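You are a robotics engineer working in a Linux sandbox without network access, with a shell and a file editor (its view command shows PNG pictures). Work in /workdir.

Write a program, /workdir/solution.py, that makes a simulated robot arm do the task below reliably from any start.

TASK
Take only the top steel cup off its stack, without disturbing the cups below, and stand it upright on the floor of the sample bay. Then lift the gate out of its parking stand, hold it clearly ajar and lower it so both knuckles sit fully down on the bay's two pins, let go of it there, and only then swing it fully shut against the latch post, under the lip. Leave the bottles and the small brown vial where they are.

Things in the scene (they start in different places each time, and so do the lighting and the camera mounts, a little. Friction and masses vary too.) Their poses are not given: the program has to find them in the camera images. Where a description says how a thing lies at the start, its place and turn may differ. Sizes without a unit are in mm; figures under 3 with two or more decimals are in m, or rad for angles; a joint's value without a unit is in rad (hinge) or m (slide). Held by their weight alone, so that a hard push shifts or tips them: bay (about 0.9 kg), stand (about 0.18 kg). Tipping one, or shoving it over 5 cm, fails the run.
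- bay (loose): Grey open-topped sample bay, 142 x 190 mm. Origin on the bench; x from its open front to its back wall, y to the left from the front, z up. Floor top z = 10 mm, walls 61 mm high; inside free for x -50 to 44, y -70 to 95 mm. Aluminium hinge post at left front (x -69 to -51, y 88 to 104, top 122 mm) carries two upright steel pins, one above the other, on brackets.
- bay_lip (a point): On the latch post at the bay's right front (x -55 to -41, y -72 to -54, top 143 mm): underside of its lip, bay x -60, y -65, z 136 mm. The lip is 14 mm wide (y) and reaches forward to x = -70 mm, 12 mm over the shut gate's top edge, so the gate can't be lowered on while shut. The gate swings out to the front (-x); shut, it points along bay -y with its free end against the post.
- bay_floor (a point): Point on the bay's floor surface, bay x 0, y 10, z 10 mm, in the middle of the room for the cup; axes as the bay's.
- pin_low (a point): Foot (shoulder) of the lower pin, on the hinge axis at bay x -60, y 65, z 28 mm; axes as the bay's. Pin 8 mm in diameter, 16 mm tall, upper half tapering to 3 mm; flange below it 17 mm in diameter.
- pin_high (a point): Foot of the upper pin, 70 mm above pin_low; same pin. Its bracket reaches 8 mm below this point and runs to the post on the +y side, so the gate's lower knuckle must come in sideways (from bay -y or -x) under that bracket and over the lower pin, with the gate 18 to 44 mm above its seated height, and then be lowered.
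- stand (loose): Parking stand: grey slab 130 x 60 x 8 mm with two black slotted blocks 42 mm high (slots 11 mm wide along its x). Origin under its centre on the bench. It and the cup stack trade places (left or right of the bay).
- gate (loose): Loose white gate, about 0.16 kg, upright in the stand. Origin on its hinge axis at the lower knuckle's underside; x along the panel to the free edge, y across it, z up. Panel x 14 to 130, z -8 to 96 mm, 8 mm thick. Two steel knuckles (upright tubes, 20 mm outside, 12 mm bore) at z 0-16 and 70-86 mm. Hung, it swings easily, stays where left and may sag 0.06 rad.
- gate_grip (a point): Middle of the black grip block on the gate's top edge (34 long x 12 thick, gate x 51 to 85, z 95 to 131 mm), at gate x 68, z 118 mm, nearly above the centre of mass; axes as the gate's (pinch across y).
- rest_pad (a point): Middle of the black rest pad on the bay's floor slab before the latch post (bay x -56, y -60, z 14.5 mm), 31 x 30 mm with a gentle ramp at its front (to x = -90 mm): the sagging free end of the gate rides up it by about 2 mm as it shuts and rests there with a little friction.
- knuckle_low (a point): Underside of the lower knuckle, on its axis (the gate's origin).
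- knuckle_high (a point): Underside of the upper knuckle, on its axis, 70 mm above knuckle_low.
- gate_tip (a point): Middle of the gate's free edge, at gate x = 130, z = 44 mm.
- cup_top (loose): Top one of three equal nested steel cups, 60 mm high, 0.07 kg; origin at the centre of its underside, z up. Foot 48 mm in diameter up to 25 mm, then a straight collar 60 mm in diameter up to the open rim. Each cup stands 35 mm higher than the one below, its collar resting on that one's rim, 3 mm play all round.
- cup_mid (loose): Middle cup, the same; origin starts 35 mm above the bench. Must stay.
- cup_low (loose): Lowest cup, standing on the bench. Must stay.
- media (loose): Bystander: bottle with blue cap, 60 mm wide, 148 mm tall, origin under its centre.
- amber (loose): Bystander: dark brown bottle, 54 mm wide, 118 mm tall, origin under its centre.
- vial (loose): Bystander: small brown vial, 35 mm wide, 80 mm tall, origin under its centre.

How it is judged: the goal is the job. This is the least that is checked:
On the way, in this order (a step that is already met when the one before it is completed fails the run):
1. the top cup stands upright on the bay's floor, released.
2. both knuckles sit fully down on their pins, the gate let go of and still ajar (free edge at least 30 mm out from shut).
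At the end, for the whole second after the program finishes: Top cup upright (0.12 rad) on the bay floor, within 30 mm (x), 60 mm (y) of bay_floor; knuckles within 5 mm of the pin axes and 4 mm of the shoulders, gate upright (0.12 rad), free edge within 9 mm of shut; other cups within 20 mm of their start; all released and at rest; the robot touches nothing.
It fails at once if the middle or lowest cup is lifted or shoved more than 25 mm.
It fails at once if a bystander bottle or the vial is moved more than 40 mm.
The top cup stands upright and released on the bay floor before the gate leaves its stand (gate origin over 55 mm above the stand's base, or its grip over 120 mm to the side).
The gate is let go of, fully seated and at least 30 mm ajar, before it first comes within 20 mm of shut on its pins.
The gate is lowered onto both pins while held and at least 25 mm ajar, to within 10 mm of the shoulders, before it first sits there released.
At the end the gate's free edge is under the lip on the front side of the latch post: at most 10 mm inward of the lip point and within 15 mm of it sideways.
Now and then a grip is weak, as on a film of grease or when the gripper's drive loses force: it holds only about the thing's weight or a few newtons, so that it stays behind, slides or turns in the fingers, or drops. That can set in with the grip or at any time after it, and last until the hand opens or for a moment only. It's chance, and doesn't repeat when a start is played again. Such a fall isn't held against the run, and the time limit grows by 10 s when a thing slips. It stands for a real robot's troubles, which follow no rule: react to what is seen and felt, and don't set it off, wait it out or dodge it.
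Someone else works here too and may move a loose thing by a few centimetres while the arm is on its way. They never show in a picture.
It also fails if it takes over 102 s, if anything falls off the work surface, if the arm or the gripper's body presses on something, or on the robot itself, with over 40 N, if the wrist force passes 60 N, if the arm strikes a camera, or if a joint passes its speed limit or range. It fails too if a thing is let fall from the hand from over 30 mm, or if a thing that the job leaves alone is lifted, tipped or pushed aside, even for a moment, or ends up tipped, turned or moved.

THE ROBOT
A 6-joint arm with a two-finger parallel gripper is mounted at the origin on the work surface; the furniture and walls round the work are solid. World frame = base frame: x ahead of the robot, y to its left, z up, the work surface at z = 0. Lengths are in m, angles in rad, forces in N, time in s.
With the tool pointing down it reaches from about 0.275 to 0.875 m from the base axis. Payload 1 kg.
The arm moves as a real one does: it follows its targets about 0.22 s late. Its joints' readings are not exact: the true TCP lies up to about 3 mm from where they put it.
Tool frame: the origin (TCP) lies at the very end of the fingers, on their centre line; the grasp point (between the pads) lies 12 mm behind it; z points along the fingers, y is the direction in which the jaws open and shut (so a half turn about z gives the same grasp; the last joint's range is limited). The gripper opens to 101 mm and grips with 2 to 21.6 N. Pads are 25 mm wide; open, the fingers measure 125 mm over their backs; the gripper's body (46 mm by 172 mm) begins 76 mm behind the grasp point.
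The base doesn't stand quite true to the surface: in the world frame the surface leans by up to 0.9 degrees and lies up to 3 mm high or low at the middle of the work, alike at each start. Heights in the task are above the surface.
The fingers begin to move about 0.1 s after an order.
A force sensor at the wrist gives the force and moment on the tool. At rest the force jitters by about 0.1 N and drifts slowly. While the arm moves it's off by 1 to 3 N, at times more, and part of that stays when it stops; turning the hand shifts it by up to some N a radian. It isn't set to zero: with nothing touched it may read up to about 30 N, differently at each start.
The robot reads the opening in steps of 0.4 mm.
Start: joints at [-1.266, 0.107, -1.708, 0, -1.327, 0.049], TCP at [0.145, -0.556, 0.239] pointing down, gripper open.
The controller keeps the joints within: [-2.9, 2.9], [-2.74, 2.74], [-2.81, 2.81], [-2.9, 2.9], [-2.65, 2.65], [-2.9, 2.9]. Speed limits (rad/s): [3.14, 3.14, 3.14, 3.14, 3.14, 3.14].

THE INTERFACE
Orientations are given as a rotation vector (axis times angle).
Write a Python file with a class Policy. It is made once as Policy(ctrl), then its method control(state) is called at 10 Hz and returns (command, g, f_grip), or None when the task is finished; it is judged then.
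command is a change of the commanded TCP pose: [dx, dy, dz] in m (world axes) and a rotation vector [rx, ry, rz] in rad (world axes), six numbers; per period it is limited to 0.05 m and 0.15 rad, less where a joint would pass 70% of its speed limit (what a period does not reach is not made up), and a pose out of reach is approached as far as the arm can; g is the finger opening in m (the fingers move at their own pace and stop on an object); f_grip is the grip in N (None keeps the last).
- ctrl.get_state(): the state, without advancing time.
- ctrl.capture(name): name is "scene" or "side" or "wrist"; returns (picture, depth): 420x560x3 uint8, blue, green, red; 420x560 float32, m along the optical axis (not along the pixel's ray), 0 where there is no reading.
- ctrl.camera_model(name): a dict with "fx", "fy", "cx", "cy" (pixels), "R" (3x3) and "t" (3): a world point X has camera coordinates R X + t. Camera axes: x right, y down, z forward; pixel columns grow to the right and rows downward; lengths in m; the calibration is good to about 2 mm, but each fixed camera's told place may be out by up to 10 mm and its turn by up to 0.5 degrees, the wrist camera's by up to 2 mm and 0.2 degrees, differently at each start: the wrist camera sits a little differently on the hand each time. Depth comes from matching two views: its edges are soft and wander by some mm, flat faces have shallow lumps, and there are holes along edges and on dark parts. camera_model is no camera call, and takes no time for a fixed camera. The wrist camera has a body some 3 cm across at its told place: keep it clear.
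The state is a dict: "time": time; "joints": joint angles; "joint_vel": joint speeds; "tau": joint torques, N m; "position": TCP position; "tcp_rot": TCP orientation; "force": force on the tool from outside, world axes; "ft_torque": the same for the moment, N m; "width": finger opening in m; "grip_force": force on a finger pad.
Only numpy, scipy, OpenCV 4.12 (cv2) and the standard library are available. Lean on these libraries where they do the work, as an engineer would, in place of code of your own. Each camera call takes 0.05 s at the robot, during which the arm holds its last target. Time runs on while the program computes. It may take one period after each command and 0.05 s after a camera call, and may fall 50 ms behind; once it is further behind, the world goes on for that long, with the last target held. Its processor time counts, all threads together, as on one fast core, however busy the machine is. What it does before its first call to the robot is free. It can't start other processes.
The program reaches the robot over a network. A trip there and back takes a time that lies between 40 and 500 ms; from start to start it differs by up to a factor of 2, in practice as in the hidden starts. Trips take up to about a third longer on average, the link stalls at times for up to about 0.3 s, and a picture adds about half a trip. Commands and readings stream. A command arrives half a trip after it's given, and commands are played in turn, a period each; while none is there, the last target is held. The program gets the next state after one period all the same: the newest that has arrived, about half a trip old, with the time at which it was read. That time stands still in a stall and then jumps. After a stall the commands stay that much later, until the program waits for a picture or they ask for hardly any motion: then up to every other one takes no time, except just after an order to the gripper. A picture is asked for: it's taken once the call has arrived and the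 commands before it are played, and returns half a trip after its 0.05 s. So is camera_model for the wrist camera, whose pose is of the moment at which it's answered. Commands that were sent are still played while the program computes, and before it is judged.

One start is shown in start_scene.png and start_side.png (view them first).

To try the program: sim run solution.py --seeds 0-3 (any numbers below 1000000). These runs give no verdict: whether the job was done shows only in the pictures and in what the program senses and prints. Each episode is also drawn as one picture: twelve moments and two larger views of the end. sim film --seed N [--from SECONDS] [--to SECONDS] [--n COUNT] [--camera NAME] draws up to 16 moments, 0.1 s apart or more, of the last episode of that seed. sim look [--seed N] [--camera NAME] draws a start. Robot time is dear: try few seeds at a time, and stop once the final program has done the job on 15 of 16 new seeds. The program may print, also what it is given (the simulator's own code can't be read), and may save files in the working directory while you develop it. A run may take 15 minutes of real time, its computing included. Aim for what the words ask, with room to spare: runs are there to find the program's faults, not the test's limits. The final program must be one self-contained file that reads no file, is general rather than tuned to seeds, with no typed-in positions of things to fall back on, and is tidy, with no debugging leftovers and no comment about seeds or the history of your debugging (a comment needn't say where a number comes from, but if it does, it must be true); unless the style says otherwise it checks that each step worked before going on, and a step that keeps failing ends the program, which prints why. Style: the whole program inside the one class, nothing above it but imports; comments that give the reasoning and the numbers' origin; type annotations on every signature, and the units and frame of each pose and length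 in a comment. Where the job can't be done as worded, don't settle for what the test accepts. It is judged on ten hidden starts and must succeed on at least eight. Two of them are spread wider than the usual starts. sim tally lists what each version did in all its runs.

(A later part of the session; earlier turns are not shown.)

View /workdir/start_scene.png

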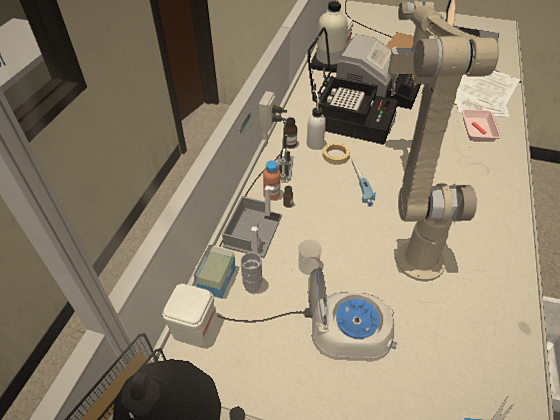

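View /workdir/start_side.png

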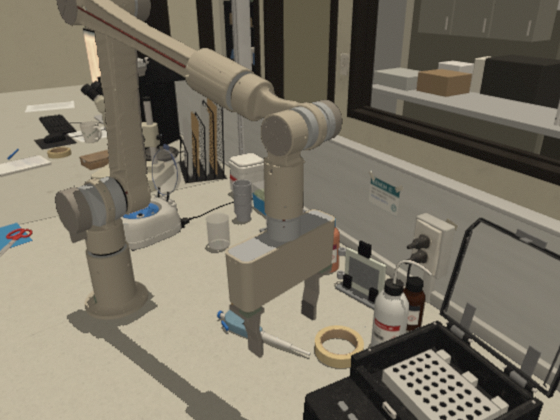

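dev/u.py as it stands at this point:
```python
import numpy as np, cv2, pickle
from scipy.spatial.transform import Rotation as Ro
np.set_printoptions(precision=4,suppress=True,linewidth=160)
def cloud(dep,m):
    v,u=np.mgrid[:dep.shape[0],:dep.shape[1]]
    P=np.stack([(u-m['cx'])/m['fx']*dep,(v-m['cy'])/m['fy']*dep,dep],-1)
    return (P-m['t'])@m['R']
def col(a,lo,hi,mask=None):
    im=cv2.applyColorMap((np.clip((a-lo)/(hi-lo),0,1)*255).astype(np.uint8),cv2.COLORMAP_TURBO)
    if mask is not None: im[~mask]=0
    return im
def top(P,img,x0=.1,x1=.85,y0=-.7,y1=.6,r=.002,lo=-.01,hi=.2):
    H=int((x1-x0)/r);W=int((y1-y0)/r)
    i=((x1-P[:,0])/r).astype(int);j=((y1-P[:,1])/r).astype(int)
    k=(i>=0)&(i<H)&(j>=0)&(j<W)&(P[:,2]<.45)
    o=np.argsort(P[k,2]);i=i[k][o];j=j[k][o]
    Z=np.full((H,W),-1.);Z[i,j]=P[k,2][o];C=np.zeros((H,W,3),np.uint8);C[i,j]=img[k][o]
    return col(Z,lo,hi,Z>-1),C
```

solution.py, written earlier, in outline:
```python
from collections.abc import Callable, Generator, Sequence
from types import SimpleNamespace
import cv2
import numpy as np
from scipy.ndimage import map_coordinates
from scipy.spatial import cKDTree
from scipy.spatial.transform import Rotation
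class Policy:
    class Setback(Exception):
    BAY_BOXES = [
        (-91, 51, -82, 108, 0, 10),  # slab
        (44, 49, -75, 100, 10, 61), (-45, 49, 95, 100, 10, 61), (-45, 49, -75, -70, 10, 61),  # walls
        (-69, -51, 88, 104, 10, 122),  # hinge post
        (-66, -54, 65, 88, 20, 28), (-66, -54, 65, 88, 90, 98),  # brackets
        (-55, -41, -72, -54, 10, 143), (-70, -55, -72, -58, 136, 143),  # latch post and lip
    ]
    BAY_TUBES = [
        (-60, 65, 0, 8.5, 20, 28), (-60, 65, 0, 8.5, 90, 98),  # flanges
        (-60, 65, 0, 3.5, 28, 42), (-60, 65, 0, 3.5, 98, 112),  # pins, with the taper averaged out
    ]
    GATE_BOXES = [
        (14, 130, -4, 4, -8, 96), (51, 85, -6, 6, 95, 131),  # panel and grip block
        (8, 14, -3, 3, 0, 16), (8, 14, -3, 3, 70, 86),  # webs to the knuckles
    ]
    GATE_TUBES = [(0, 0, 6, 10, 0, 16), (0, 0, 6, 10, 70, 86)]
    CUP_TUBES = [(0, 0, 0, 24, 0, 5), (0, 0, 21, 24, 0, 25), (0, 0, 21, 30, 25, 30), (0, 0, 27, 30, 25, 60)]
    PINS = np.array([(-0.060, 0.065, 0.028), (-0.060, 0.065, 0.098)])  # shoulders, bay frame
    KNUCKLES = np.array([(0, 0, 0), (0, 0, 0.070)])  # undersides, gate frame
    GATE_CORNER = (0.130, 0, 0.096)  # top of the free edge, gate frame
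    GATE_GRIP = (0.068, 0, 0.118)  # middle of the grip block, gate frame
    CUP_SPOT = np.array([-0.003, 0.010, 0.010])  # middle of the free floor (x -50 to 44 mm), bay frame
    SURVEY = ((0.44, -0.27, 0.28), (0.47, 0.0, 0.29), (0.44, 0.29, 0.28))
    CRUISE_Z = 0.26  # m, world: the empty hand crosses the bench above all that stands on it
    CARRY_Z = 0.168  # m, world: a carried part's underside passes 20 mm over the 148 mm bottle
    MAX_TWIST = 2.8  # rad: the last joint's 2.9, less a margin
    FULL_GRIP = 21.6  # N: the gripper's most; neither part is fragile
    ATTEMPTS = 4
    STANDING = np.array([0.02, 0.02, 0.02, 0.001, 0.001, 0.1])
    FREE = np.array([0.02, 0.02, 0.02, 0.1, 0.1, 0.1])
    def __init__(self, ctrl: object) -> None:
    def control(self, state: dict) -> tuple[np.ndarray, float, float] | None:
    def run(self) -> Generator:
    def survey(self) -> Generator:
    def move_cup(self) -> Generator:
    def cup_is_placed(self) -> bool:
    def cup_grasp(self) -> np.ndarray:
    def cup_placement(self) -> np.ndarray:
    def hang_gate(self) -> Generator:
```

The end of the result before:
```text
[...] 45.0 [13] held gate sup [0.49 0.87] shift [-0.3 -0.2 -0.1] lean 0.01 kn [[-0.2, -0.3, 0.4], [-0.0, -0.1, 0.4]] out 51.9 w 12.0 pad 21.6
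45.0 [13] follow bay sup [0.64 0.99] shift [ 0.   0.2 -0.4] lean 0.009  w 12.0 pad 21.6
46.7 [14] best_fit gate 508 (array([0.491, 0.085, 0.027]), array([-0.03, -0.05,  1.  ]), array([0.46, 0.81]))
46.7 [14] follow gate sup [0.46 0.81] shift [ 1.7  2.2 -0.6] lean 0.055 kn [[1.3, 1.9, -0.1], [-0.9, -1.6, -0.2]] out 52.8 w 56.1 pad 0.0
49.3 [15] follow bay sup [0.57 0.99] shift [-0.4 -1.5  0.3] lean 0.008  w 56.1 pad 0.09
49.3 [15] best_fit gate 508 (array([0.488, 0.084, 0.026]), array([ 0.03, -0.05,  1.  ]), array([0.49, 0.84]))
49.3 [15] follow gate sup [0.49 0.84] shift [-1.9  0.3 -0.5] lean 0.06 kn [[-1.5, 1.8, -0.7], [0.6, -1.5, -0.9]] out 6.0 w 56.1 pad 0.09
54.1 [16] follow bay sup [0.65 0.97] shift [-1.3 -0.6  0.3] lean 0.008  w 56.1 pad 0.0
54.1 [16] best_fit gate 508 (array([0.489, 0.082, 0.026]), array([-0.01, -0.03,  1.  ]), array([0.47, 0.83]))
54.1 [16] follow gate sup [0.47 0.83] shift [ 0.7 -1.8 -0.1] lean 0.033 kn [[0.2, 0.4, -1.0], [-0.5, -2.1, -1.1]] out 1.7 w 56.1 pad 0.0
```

```bash
cd /workdir/dev; cat > rp.py <<'E'
from u import *
import sys,time
sys.path.insert(0,'..')
from solution import Policy
S=Policy(None)
def load(n):
    global log,pics,fits
    log,pics,fits=pickle.load(open(f'../data/r{n}.pkl','rb'));S.plane=None;S.clutter=np.zeros((0,3));return log,pics,fits
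def view(p):
    S.lens=p['lens'];S.mount=p['mount'];S.state=p['state']
    for q in (S.bay,S.gate,S.cup): q.pose=p['poses'][q.name]
    return S.make_view(p['image'],p['depth'],p['tcp'],p['state']['width'])
def mapimg(P):
    a,_=top(P,np.zeros((len(P),3),np.uint8),x0=.15,x1=.7,y0=-.6,y1=.6,r=.004,lo=0,hi=.3);return cv2.resize(a,None,fx=5,fy=5,interpolation=0)
E
cat > a9.py <<'E'
from rp import *
log,pics,fits=load(sys.argv[1]);out=[]
for i,p in enumerate(pics[:int(sys.argv[2])+1]):
    v=view(p);S.update_clutter(v)
    if i in (2,3,int(sys.argv[2])): out.append(mapimg(S.clutter))
cv2.imwrite('../pics/a.png',np.vstack(out))
E
python3 a9.py 2689359 15
```

View /workdir/pics/a.png

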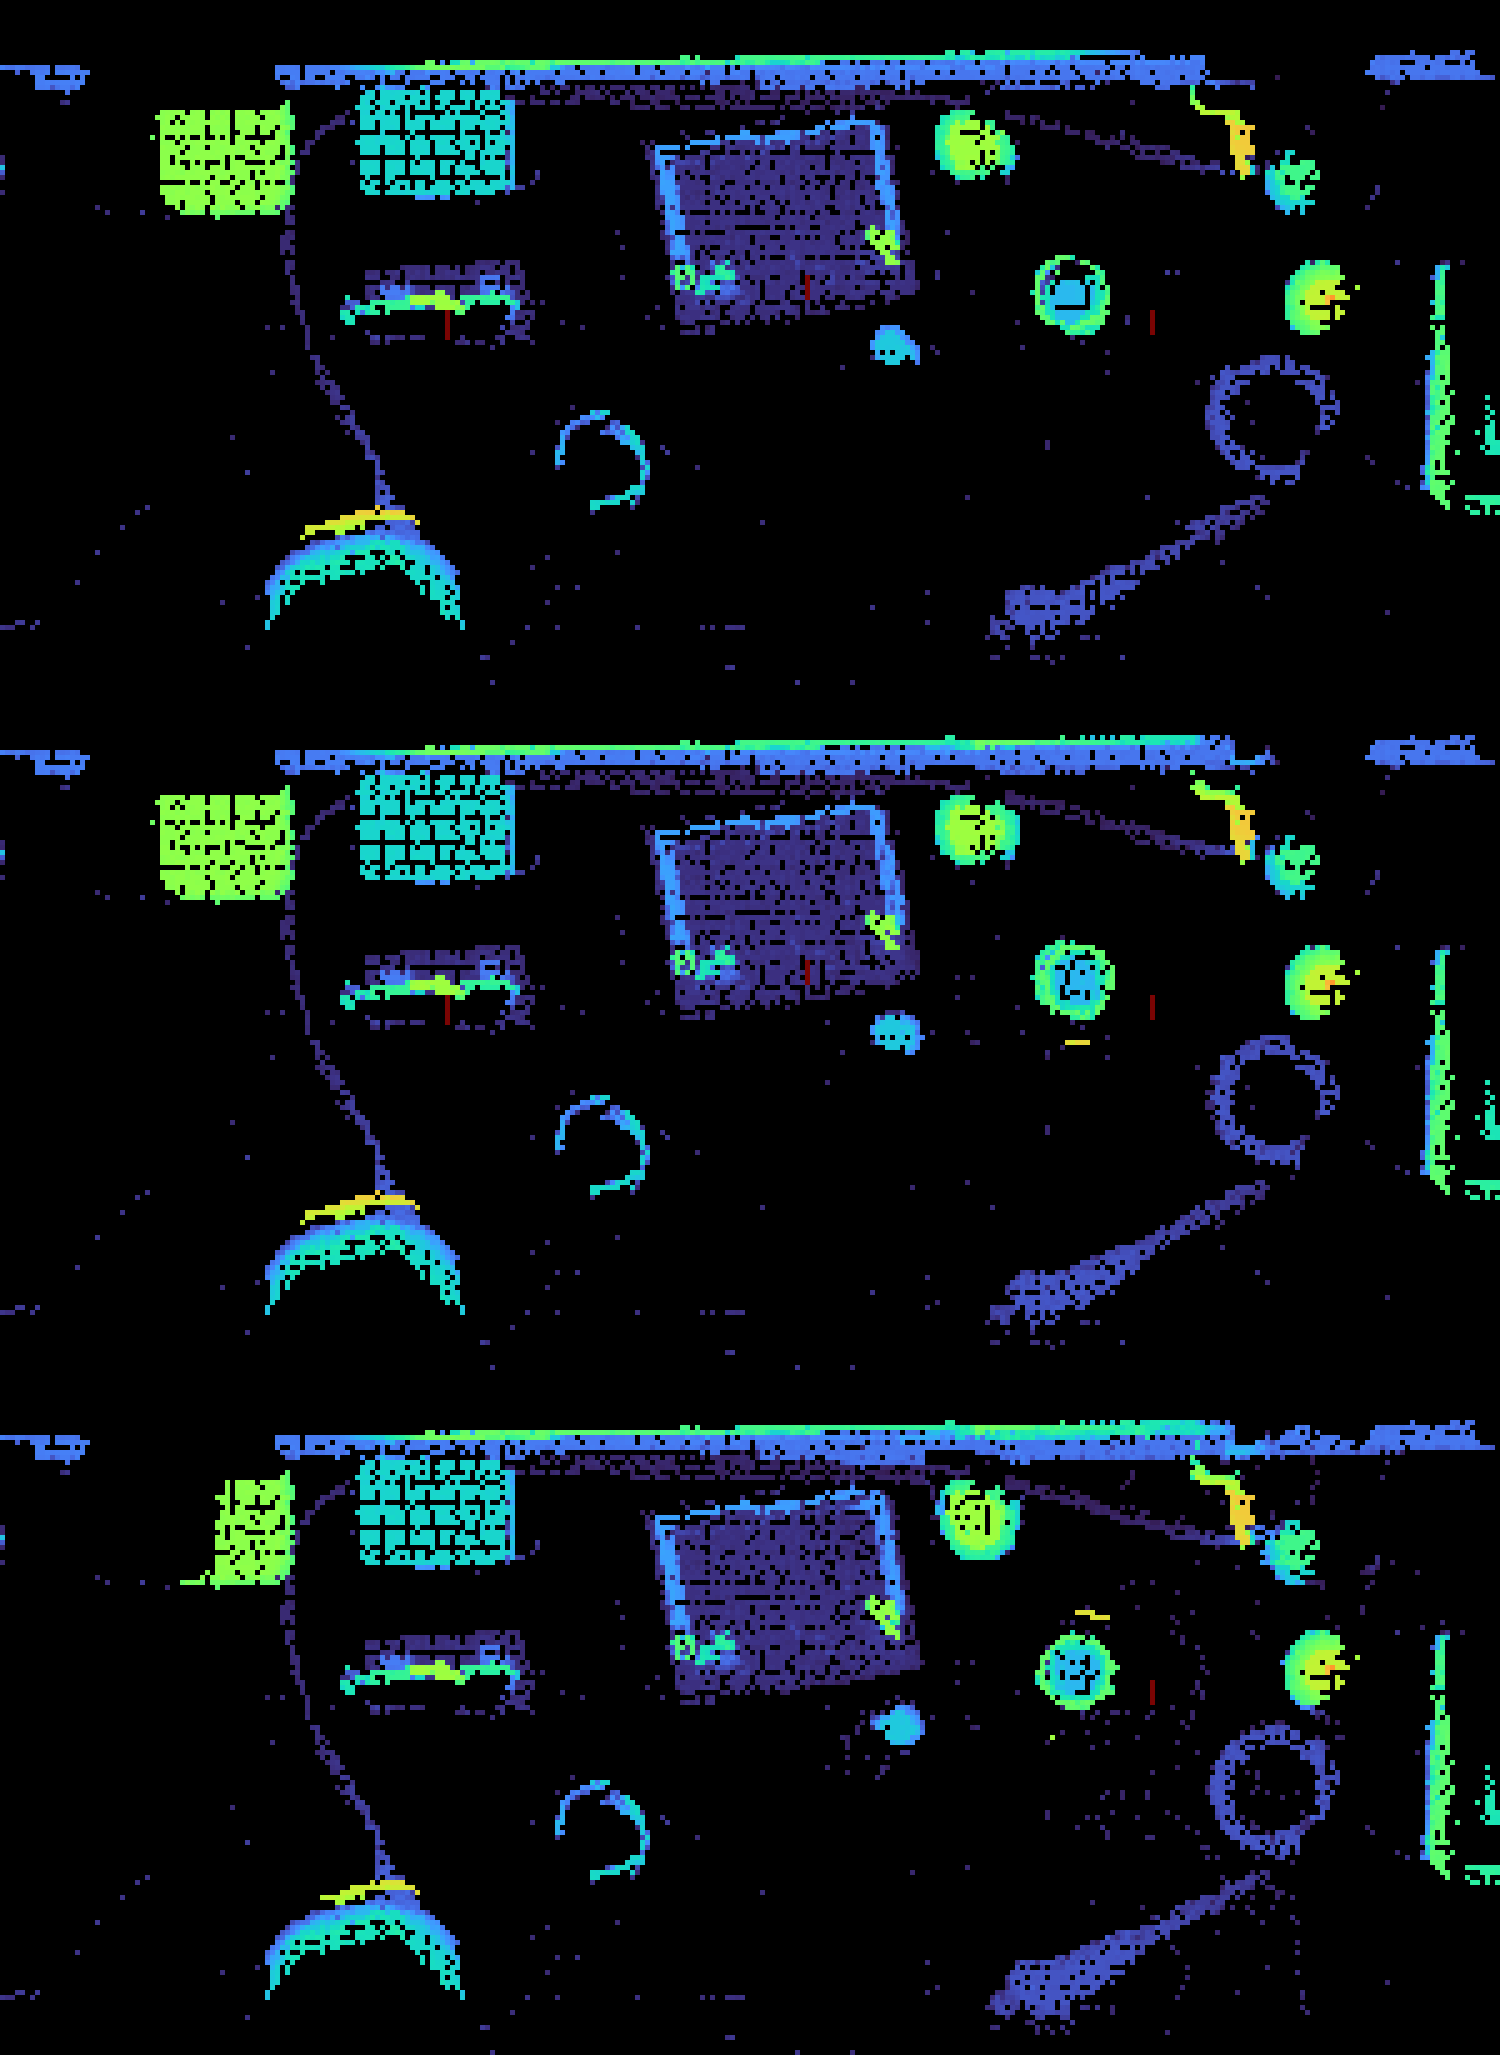

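```bash
cd /workdir/dev; cat > a10.py <<'E'
from rp import *
for n,ref in [(2616020,-.6),(2637150,-3.1),(2636961,-1),(2639772,-1.6),(2637651,-1.4),(2641919,-1),(2639245,-1.1)]:
    log,pics,fits=load(n);o=[]
    for p in pics[:3]:
        p['poses']=dict(bay=None,gate=None,cup=None);v=view(p)
        q=S.apply(np.linalg.inv(v.tcp),v.points[(v.depth>0)&(v.depth<.19)])
        q=q[(abs(q[:,0]-.010)<.004)&(abs(q[:,2]+.035)<.025)]
        a,b=q[q[:,1]>0],q[q[:,1]<0]
        o.append([(np.percentile(a[:,1],[10,90]).mean()+np.percentile(b[:,1],[10,90]).mean())/2*1e3,np.median(q[:,0])*1e3])
    print(n,ref,np.round(o,1).tolist())
E
python3 a10.py
```

```text
2616020 -0.6 [[-0.7, 10.4], [-0.4, 10.5], [-0.5, 10.5]]
2637150 -3.1 [[-2.9, 10.8], [-2.8, 10.8], [-2.8, 10.8]]
2636961 -1 [[-1.0, 10.1], [-0.9, 10.1], [-0.9, 10.1]]
2639772 -1.6 [[-1.3, 11.4], [-1.3, 11.4], [-1.3, 11.4]]
2637651 -1.4 [[-1.1, 11.6], [-1.2, 11.5], [-1.5, 11.5]]
2641919 -1 [[-0.7, 11.8], [-0.8, 11.8], [-0.7, 11.8]]
2639245 -1.1 [[-0.7, 11.2], [-0.8, 11.1], [-0.7, 11.1]]
```

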